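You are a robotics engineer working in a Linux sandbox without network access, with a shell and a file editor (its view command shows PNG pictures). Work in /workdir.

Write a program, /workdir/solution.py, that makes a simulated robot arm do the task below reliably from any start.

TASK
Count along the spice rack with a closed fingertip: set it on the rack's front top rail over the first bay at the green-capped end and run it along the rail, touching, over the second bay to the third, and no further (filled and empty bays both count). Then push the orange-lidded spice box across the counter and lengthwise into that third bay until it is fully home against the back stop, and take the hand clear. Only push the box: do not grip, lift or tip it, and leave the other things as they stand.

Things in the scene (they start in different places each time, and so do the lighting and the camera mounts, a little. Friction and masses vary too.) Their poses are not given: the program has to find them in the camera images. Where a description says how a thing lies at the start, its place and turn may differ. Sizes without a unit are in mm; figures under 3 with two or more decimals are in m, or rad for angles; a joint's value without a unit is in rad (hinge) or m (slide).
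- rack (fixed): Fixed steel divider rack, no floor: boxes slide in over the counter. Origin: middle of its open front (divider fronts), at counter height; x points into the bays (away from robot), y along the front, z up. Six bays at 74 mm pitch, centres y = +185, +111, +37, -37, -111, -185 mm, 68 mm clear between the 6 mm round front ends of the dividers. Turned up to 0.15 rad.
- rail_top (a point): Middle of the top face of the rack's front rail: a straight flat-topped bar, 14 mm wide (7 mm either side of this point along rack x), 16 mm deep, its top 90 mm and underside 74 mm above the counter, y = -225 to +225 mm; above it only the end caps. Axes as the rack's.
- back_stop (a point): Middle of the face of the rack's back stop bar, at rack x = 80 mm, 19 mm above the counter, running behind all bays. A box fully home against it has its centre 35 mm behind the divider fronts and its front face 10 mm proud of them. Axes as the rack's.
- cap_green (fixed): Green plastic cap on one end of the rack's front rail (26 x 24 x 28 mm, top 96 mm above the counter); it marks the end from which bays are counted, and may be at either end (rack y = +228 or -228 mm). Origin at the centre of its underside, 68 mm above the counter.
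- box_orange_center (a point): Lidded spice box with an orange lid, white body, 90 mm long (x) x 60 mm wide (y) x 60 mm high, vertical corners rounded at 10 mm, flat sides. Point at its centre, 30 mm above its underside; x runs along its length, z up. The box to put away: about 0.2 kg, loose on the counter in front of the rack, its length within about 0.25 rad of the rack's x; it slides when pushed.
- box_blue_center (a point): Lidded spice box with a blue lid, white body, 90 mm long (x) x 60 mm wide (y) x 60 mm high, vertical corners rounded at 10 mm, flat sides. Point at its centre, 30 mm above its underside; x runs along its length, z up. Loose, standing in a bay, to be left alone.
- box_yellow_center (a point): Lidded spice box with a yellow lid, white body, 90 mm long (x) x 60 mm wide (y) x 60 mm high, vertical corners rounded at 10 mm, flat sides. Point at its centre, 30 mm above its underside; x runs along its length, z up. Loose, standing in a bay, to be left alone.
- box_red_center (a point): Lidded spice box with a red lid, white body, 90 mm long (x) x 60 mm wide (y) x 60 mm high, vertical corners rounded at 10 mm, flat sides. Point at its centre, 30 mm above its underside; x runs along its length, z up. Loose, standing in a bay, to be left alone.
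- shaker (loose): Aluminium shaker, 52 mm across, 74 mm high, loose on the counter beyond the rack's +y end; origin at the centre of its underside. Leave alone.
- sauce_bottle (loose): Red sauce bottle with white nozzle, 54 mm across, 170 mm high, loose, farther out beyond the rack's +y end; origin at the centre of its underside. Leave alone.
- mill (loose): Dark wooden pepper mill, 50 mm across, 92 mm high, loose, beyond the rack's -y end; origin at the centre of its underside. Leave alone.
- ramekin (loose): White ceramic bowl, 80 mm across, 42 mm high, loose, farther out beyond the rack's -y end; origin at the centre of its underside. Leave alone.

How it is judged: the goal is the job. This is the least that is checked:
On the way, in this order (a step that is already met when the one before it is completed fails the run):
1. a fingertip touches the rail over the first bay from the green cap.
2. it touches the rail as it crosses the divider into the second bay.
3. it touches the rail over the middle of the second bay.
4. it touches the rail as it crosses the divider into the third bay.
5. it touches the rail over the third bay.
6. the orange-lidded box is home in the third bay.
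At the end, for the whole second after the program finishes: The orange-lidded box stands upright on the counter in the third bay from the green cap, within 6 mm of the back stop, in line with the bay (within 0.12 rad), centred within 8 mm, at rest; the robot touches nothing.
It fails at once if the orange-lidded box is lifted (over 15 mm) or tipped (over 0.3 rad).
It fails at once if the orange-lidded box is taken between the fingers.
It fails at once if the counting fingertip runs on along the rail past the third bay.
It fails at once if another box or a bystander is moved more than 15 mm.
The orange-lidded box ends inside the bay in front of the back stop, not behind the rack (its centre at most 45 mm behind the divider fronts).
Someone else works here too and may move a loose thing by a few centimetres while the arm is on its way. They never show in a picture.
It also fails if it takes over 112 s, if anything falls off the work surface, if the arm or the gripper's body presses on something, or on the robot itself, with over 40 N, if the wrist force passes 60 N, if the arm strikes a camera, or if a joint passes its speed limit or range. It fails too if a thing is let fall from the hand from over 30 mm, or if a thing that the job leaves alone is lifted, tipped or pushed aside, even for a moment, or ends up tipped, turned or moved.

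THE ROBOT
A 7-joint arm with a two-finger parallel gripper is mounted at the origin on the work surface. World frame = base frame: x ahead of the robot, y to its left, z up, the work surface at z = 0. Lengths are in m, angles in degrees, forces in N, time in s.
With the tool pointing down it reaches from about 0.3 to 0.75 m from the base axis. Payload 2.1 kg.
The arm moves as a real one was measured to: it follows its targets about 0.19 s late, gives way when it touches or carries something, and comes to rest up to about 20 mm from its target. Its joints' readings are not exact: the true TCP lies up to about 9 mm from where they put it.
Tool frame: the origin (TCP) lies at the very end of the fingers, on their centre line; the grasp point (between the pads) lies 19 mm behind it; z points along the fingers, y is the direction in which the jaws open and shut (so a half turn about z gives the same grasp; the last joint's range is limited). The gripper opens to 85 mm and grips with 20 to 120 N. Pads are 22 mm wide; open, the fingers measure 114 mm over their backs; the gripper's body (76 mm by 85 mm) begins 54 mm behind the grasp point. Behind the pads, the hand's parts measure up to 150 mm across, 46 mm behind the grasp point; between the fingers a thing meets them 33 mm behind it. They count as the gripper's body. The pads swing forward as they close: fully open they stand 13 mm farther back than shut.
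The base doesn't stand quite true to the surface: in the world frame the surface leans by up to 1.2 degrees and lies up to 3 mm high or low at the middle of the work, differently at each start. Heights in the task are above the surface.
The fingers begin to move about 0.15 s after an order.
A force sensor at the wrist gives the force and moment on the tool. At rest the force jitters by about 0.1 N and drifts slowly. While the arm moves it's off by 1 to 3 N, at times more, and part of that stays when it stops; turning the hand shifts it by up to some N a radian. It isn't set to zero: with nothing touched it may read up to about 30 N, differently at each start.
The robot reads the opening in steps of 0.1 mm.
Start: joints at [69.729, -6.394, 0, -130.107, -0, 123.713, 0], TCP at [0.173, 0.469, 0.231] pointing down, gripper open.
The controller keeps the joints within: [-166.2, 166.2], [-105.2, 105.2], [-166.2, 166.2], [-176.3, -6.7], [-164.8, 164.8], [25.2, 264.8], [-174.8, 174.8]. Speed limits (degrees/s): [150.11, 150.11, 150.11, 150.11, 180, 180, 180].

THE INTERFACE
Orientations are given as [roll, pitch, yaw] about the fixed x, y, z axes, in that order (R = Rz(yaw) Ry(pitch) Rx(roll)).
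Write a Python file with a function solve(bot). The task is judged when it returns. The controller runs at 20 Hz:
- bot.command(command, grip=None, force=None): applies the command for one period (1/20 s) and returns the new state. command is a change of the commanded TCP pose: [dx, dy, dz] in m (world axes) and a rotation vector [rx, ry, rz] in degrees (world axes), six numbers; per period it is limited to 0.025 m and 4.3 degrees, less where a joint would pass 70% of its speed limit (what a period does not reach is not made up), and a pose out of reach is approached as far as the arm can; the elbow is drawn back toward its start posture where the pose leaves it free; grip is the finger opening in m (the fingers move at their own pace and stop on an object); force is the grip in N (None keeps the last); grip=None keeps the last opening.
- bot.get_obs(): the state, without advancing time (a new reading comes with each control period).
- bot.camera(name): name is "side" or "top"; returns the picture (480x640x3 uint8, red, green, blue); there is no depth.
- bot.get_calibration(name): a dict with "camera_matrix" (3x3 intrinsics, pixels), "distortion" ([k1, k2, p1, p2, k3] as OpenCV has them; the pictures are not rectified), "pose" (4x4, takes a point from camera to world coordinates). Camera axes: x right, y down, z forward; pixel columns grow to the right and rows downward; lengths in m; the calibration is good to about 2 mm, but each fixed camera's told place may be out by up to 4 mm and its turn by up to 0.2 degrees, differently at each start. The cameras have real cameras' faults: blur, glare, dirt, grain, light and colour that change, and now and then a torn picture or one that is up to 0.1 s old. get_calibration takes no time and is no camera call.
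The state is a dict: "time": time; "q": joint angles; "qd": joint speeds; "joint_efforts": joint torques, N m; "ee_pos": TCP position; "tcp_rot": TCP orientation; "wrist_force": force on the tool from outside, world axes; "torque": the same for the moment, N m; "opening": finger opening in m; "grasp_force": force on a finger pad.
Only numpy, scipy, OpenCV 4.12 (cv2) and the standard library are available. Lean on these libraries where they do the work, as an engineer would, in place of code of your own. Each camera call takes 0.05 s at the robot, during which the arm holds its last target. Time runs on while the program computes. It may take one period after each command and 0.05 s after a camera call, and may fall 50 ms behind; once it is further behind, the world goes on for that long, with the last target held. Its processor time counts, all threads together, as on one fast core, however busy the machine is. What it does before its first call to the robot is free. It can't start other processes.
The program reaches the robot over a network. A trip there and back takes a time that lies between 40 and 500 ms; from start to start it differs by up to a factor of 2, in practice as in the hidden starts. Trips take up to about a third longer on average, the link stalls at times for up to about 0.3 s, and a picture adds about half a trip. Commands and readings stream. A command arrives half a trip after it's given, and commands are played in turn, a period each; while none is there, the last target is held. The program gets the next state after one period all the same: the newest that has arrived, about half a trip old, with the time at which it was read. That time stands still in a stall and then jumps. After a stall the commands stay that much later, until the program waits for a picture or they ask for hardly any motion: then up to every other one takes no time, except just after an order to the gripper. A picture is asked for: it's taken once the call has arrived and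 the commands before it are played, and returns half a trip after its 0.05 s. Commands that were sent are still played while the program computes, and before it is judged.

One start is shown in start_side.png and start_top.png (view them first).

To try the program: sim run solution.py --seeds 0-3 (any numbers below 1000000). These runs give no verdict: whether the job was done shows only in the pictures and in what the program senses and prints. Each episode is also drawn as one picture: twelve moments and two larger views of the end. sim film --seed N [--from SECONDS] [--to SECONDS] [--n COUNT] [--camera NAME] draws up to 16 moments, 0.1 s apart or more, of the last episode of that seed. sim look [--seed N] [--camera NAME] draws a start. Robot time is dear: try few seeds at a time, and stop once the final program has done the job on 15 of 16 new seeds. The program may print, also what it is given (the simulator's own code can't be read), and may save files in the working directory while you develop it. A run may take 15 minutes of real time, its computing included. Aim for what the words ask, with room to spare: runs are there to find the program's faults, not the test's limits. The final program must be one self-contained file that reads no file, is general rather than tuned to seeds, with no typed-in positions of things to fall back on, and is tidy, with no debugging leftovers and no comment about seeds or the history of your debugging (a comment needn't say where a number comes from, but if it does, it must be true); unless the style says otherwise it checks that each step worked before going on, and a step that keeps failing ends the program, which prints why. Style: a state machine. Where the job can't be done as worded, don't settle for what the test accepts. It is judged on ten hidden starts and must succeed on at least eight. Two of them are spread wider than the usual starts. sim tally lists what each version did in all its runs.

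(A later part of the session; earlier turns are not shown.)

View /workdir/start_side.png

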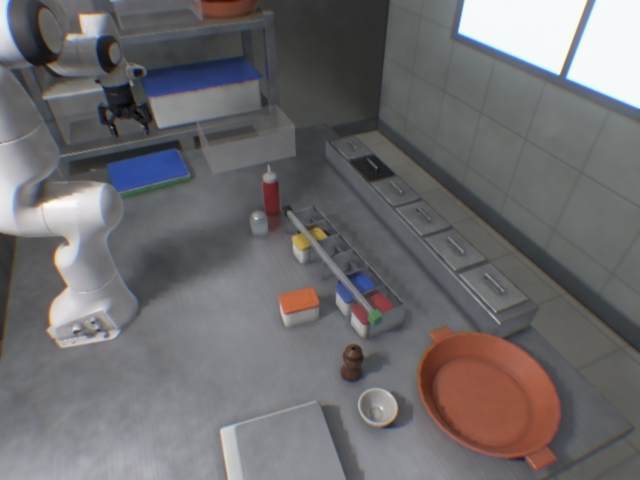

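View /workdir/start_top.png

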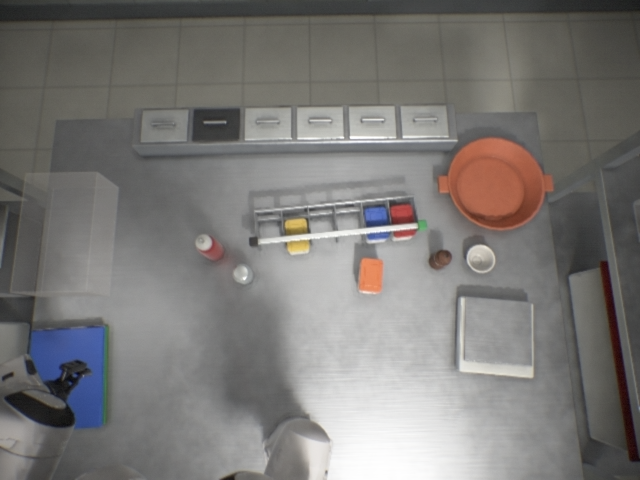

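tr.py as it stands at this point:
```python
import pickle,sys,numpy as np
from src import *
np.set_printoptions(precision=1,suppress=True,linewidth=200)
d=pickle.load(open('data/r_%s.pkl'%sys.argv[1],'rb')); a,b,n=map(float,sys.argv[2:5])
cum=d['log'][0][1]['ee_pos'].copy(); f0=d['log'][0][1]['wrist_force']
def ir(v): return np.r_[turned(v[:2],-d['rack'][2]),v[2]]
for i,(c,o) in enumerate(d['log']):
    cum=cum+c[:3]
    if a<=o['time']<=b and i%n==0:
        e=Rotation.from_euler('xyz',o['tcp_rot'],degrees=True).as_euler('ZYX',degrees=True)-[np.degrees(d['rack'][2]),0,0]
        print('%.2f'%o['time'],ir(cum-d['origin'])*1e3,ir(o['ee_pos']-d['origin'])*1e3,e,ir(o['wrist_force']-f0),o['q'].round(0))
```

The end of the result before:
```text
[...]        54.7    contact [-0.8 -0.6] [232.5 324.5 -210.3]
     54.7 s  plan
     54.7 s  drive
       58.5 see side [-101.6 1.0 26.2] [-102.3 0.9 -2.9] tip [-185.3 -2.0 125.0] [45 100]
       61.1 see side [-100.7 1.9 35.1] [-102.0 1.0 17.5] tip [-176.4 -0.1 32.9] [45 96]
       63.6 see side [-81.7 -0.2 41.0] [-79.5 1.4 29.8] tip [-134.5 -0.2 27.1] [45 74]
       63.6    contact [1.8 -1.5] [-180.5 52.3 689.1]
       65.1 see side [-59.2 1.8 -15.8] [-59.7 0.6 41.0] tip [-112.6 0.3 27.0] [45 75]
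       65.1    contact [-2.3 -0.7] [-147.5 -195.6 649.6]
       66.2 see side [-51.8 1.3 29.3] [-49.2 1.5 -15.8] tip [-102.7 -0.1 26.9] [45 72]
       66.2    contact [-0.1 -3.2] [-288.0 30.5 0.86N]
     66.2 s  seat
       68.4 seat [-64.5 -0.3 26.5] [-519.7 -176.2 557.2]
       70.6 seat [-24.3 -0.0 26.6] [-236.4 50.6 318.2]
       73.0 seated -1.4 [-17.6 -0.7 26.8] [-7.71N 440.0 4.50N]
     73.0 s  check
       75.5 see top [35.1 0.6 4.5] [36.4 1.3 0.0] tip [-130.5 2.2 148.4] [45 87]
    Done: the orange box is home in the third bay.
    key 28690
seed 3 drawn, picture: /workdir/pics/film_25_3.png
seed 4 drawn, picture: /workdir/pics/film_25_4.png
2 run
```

```bash
cd /workdir; cat dev.py > f1.py; cat >> f1.py <<'E'
_s=Job.survey
def survey(self):
    n=_s(self); self.origin[0]-=0.028; self.box=self.box+(0.02,-0.03,0.1); return n
Job.survey=survey
_t=Job.seat
def seat(self):
    self.go(self.aim+(0.012,-0.007,0),speed=0.02); self.settle(); return _t(self)
Job.seat=seat
E
cat dev.py > f2.py; cat >> f2.py <<'E'
_d=Job.drive; _n=[0]
def drive(self):
    if _n[0]==0:
        _n[0]=1; n=_d(self); self.bay_y-=0.011; self.box=self.box+(0,0.011,0); return n
    return _d(self)
Job.drive=drive
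_s=Job.survey
def survey(self):
    n=_s(self); return n
_c=Job.count
def count(self):
    n=_c(self); self.bay_y+=0.011; self.box=self.box-(0,0.011,0); return n
Job.count=count
E
sim run f1.py --seeds 6; sim run f2.py --seeds 16
```

```text
seed 6: ran (54.26 s, 0.07 s of it while the program computed)
  peaks (forces smoothed over 0.04 s; joint_speed as a share of its limit): {'wrist_N': 4.85, 'joint_speed': 0.19}
  printed:
      0.0 s  survey
       0.8 survey [567.9 63.1 -34.6] 1 [-117.0 58.8 -23.2] 177.8
       1.3 see side [-114.3 68.6 -22.7] [-117.0 58.8 -23.2] tip [-408.5 354.7 228.5] [45 100]
      3.4 s  feel_rack
             feel_rack failed: did not feel the top of the rail
     20.1 s  feel_rack
             feel_rack failed: did not feel the top of the rail
     36.4 s  feel_rack
    Giving up: feel_rack keeps failing: did not feel the top of the rail.
    key 47439
seed 6 drawn, picture: /workdir/pics/film_26_6.png
1 run
seed 16: ran (59.88 s, 0.07 s of it while the program computed)
  peaks (forces smoothed over 0.04 s; joint_speed as a share of its limit): {'wrist_N': 18.04, 'joint_speed': 0.34}
  printed:
      0.0 s  survey
       0.9 survey [589.5 -54.4 -40.5] -1 [-101.5 15.9 36.7] 244.4
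       1.4 see side [-94.4 19.6 45.6] [-101.5 15.9 36.7] tip [-437.2 542.8 228.6] [45 100]
      5.2 s  feel_rack
     15.4 s  count
       22.9 origin [1.9 -3.7 5.3] [-625.5 16.09N 7.98N]
       30.1 count [6.7 -38.9 88.5] 5.99N
     30.9 s  plan
     30.9 s  drive
       32.8 see side [-101.1 4.6 37.3] [-101.5 4.9 36.7] tip [-182.0 7.3 123.4] [45 100]
       35.3 see side [-101.7 4.8 35.2] [-101.3 4.8 37.1] tip [-172.3 7.3 30.9] [45 88]
       37.3 see side [-84.8 3.6 8.9] [-79.5 3.6 35.8] tip [-134.7 5.5 27.1] [45 68]
       37.3    contact [2.4 -4.0] [-0.71N 160.2 676.7]
       38.7 see side [-64.2 1.6 -16.6] [-62.8 1.8 8.9] tip [-112.9 3.6 27.0] [45 68]
       38.7    contact [1.2 -5.3] [-0.88N 337.1 445.6]
       39.8 see side [-52.0 0.4 -29.2] [-52.0 1.3 -16.6] tip [-100.6 3.0 26.9] [45 66]
       39.8    contact [1.3 -5.4] [-0.80N 110.4 690.2]
     39.8 s  seat
       41.8 seat [-63.6 12.7 26.6] [-573.0 163.3 284.3]
       43.7 seat [-25.1 10.7 26.3] [-0.87N -472.5 120.4]
       46.1 seated -1.5 [-17.5 10.2 26.4] [-8.25N -2.17N 3.56N]
     46.1 s  check
       48.3 see top [33.4 0.9 -72.5] [36.5 11.4 0.0] tip [-129.1 5.4 149.4] [45 88]
       48.8 see top [34.1 1.1 -117.5] [36.5 11.4 0.0] tip [-129.7 5.4 148.8] [45 90]
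     48.8 s  straighten
       55.2 swing -3.0 [-8.41N -85.2 4.08N]
       56.1 swing -0.2 [-8.02N -42.1 3.87N]
     56.1 s  check
       58.5 see top [35.2 -3.3 -13.3] [35.0 0.0 0.0] tip [-128.3 4.4 148.8] [45 85]
    Done: the orange box is home in the third bay.
    key 31747
seed 16 drawn, picture: /workdir/pics/film_27_16.png
1 run
```

```bash
cd /workdir; python3 tr.py 47439 5 21 6; python3 - <<'E'
import pickle,numpy as np
from src import *
d=pickle.load(open('data/r_31747.pkl','rb')); c=Camera(d['cal']['top'])
for n,im,o in d['pics'][-3:]:
    for g in ((.0365,.0114,0),(.035,0,0),(.035,0,-.1)):
        g=np.array(g)+(0,d['bay_y'],0); p=c.find_box(im,d['rack'],np.r_[placed(g[:2],d['rack']),d['rack'][2]+g[2]])
        print(round(o['time'],1),((relative(p,d['rack'])-(0,d['bay_y'],0))*1e3).round(1),c.dbg)
E
```

```text
5.17 [  6.5 187.9 110.6] [  7.8 183.2 114.7] [  1.    0.5 179.3] [-0.1 -0.4 -0.2] [  33.   20.   -9. -113.    4.  133.   23.]
5.47 [  6.5 187.9 106.4] [  8.9 185.3 111.5] [   0.1   -0.1 -180. ] [ 0.3 -0.4  0.3] [  32.   20.   -8. -114.    4.  134.   23.]
5.77 [  6.5 187.9 102.2] [  7.4 185.5 108.6] [  -0.    -0.1 -179.7] [-0.2 -0.2  0.4] [  31.   20.   -7. -114.    4.  135.   24.]
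6.08 [  6.5 187.9  98. ] [  6.5 185.9 105.3] [  -0.1   -0.  -179.5] [-0.  -0.3  0.6] [  30.   21.   -6. -115.    4.  135.   24.]
6.38 [  6.5 187.9  93.8] [  6.2 186.4 100.9] [  -0.2    0.1 -179.3] [-0.  -0.1  0. ] [  29.   21.   -6. -115.    4.  136.   24.]
6.67 [  6.5 187.9  89.6] [  6.1 186.8  96.8] [  -0.3    0.1 -179.2] [ 0.  -0.3 -0.1] [  29.   21.   -5. -115.    4.  136.   24.]
6.97 [  6.5 187.9  85.4] [  6.  187.2  92.8] [  -0.3    0.2 -179.1] [ 0.1 -0.3  0.3] [  28.   22.   -5. -115.    4.  137.   24.]
7.22 [  6.5 187.9  81.2] [  5.8 187.5  89.2] [  -0.4    0.2 -179. ] [-0.  -0.3  0.1] [  28.   22.   -4. -115.    4.  137.   24.]
7.56 [  6.5 187.9  77. ] [  5.8 187.6  84.5] [  -0.4    0.2 -178.9] [ 0.1 -0.7 -0.1] [  28.   23.   -4. -115.    4.  138.   24.]
7.88 [  6.5 187.9  72.8] [  5.8 187.6  80.1] [  -0.4    0.2 -178.9] [ 0.  -0.1  0.4] [  27.   23.   -3. -115.    4.  138.   24.]
8.15 [  6.5 187.9  72.8] [  5.8 187.6  76.2] [  -0.4    0.2 -178.9] [-0.2 -0.4  0.3] [  27.   23.   -3. -115.    3.  139.   24.]
8.45 [  6.5 187.9  72.8] [  5.8 187.5  73.6] [  -0.4    0.3 -179. ] [ 0.1 -0.2  0.1] [  27.   24.   -3. -115.    3.  139.   24.]
8.75 [  6.5 187.9 114.4] [  5.8 187.6  73.5] [  -0.4    0.3 -179. ] [ 0.  -0.2  0.2] [  26.   24.   -2. -115.    3.  139.   24.]
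9.07 [ 22.6 187.9 124.7] [  8.3 188.6  79.7] [  -0.4   -0.3 -178.8] [ 0.4 -0.5 -1.2] [  26.   23.   -2. -115.    3.  139.   24.]
9.38 [ 24.5 187.9 124.7] [ 15.1 190.8 120.7] [  -0.5   -1.2 -178.2] [ 0.5 -0.5  1.2] [  26.   20.   -2. -114.    3.  135.   25.]
9.68 [ 24.5 187.9 124.7] [ 23.5 186.7 124.6] [  -1.1   -1.4 -178.2] [ 0.1 -0.3  0.1] [  25.   20.   -2. -113.    2.  135.   25.]
9.94 [ 24.5 187.9 124.7] [ 22.7 187.9 122.3] [  -0.9   -1.2 -178.3] [-0.1 -0.1 -0.1] [  25.   20.   -2. -113.    2.  135.   25.]
10.28 [ 25.8 185.8 115.3] [ 23.1 188.  122.6] [  -0.9   -1.2 -178.2] [ 0.1 -0.1  0.2] [  25.   20.   -2. -113.    2.  135.   25.]
10.48 [ 26.5 184.7 107.3] [ 23.1 187.9 122.6] [  -0.8   -1.2 -178.2] [-0.  -0.   0.3] [  25.   20.   -2. -113.    2.  135.   25.]
10.87 [ 26.5 184.7 103.1] [ 23.5 184.7 108.6] [   0.    -0.1 -179.8] [ 0.2 -0.2 -0. ] [  25.   22.   -2. -111.    1.  134.   25.]
11.12 [ 26.5 184.7  98.9] [ 24.2 184.7 103.1] [  0.1   0.2 179.9] [ 0.  -0.4  0.2] [  25.   23.   -2. -111.    1.  134.   25.]
11.47 [ 26.5 184.7  94.7] [ 23.5 184.  100.5] [  0.1   0.4 179.8] [-0.1 -0.3  0.6] [  25.   24.   -2. -111.    1.  134.   25.]
11.74 [ 26.5 184.7  90.5] [ 22.3 183.3  96.7] [  0.1   0.7 179.7] [ 0.2 -0.2  0.3] [  25.   24.   -2. -111.    1.  134.   25.]
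12.07 [ 26.5 184.7  86.3] [ 20.9 182.6  92.6] [  0.1   1.1 179.5] [-0.3 -0.4  0.2] [  25.   24.   -2. -111.    1.  134.   25.]
12.37 [ 26.5 184.7  82.1] [ 19.8 182.   88.8] [  0.1   1.4 179.4] [ 0.2 -0.6  0.4] [  25.   25.   -2. -111.    1.  134.   25.]
12.68 [ 26.5 184.7  77.9] [ 19.6 181.8  84.9] [  0.1   1.5 179.3] [-0.  -0.4  0.2] [  25.   25.   -1. -111.    1.  134.   25.]
12.98 [ 26.5 184.7  73.7] [ 19.9 181.9  80.9] [  0.1   1.5 179.3] [ 0.1 -0.3 -0. ] [  25.   25.   -1. -111.    1.  134.   25.]
13.28 [ 26.5 184.7  70.2] [ 20.1 181.9  76.8] [  0.1   1.5 179.3] [ 0.  -0.6 -0.1] [  25.   26.   -1. -111.    1.  135.   25.]
13.57 [ 26.5 184.7  70.2] [ 20.2 182.   72.7] [  0.1   1.5 179.3] [-0.  -0.5  0.3] [  25.   26.   -1. -111.    1.  135.   25.]
13.87 [ 26.5 184.7  70.2] [ 20.2 181.9  70.3] [  0.2   1.5 179.3] [ 0.1 -0.5  0.1] [  25.   27.   -1. -111.    1.  136.   25.]
14.17 [ 26.5 184.7 119.3] [ 20.3 182.   70.3] [  0.2   1.5 179.3] [-0.  -0.5  0.2] [  25.   27.   -1. -111.    1.  136.   25.]
14.46 [ -9.5 184.7 122.1] [ 22.9 184.7  82.1] [  0.3   1.3 179.4] [-2.6 -0.1 -3.5] [  25.   26.   -1. -110.    1.  134.   25.]
14.59 [ -9.5 184.7 122.1] [ 25.  187.  100.8] [  0.4   0.9 179.7] [ 0.5 -0.2  0.6] [  25.   24.   -1. -109.    1.  133.   25.]
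15.07 [ -9.5 184.7 122.1] [ -4.3 187.5 118.4] [  0.4   1.3 179.8] [-0.1 -0.5  0.2] [  25.   19.    0. -115.    0.  132.   26.]
15.32 [-10.1 184.5 121.1] [ -5.1 187.1 117.7] [  0.4   1.3 179.7] [ 0.2 -0.5  0.2] [  25.   19.    0. -115.    0.  132.   26.]
15.66 [-15.4 182.6 111.1] [ -5.1 187.1 117.6] [  0.4   1.3 179.7] [ 0.3 -0.1  0.3] [  25.   19.    0. -115.    0.  132.   26.]
15.97 [-15.4 182.6 106.9] [ -9.3 184.1 107.2] [ -0.    0.6 179.8] [-0.5 -0.5 -0. ] [  25.   19.    0. -117.    0.  135.   27.]
16.27 [-15.4 182.6 102.7] [-11.7 183.1 103. ] [ -0.    0.5 179.8] [ 0.1 -0.3  0.2] [  25.   19.    0. -118.    0.  136.   27.]
16.53 [-15.4 182.6  98.5] [-12.4 182.7 101.5] [ -0.    0.5 179.8] [ 0.1 -0.5  0.4] [  25.   19.    0. -118.    0.  136.   27.]
16.87 [-15.4 182.6  94.3] [-13.6 182.1  99.1] [ -0.    0.4 179.8] [ 0.1 -0.3  0.3] [  25.   19.    0. -119.    0.  137.   27.]
17.05 [-15.4 182.6  90.1] [-14.4 181.8  97.8] [ -0.    0.4 179.8] [ 0.1 -0.4  0.1] [  25.   19.    0. -119.    0.  137.   27.]
17.48 [-15.4 182.6  85.9] [-15.5 181.2  94.1] [ -0.1   0.3 179.9] [ 0.1 -0.  -0.1] [  25.   19.    0. -119.    0.  138.   27.]
17.75 [-15.4 182.6  81.7] [-15.5 181.2  90.7] [ -0.1   0.3 179.9] [ 0.2 -0.3  0.1] [  25.   19.    0. -119.    0.  138.   27.]
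18.07 [-15.4 182.6  77.5] [-15.5 181.2  85.9] [ -0.1   0.3 179.9] [ 0.1 -0.4  0.3] [  25.   20.    0. -119.    0.  139.   27.]
18.37 [-15.4 182.6  73.3] [-15.5 181.2  81.9] [ -0.1   0.3 179.9] [-0.3 -0.2  0.2] [  25.   20.    0. -119.    0.  139.   27.]
18.67 [-15.4 182.6  72.6] [-15.5 181.3  77.7] [ -0.1   0.3 179.9] [ 0.  -0.4  0.1] [  25.   21.    0. -119.    0.  140.   27.]
18.98 [-15.4 182.6  72.6] [-15.5 181.3  73.7] [ -0.1   0.3 179.9] [ 0.  -0.3  0.3] [  25.   21.    0. -120.    0.  140.   27.]
19.27 [-15.4 182.6 104. ] [-15.6 181.3  73.4] [ -0.1   0.3 179.8] [ 0.1 -0.2  0.1] [  25.   21.    0. -120.    0.  140.   27.]
19.56 [-15.4 182.6 125.8] [-14.7 181.8  75.5] [ -0.    0.2 179.9] [ 0.1 -0.5 -0.8] [  25.   21.    0. -119.    0.  140.   27.]
19.87 [-15.4 182.6 126.5] [ -9.5 184.7 115.5] [  -0.    -1.  -179.5] [0.9 0.  0.5] [  25.   17.    0. -119.    0.  137.   27.]
20.15 [-15.4 182.6 126.5] [ -9.6 184.7 124.5] [  -0.    -1.2 -179.4] [0.1 0.1 0.3] [  25.   16.    0. -119.    0.  136.   27.]
20.44 [  1.2 183.  122. ] [ -9.7 184.6 124.4] [  -0.    -1.2 -179.4] [ 0.1 -0.   0.2] [  25.   16.    0. -119.    0.  136.   27.]
20.77 [  1.2 183.  122. ] [-10.1 183.6 123.7] [  -0.1   -0.6 -179.7] [-0.5 -0.4  0.3] [  25.   16.   -0. -118.    0.  135.   27.]
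48.3 [ 33.4   0.9 -72.4] (45, 88)
48.3 [ 3.320e+01 -1.000e-01 -1.073e+02] (45, 88)
48.3 [ 3.320e+01 -1.000e-01 -1.129e+02] (45, 88)
48.8 [  34.1    1.1 -117.6] (45, 90)
48.8 [  33.9    0.5 -124.4] (45, 90)
48.8 [  33.9    0.5 -126.1] (45, 90)
58.5 [35.5 -0.5 20. ] (45, 85)
58.5 [ 35.2  -3.3 -13.3] (45, 85)
58.5 [ 35.1  -3.4 -15.3] (45, 85)
```

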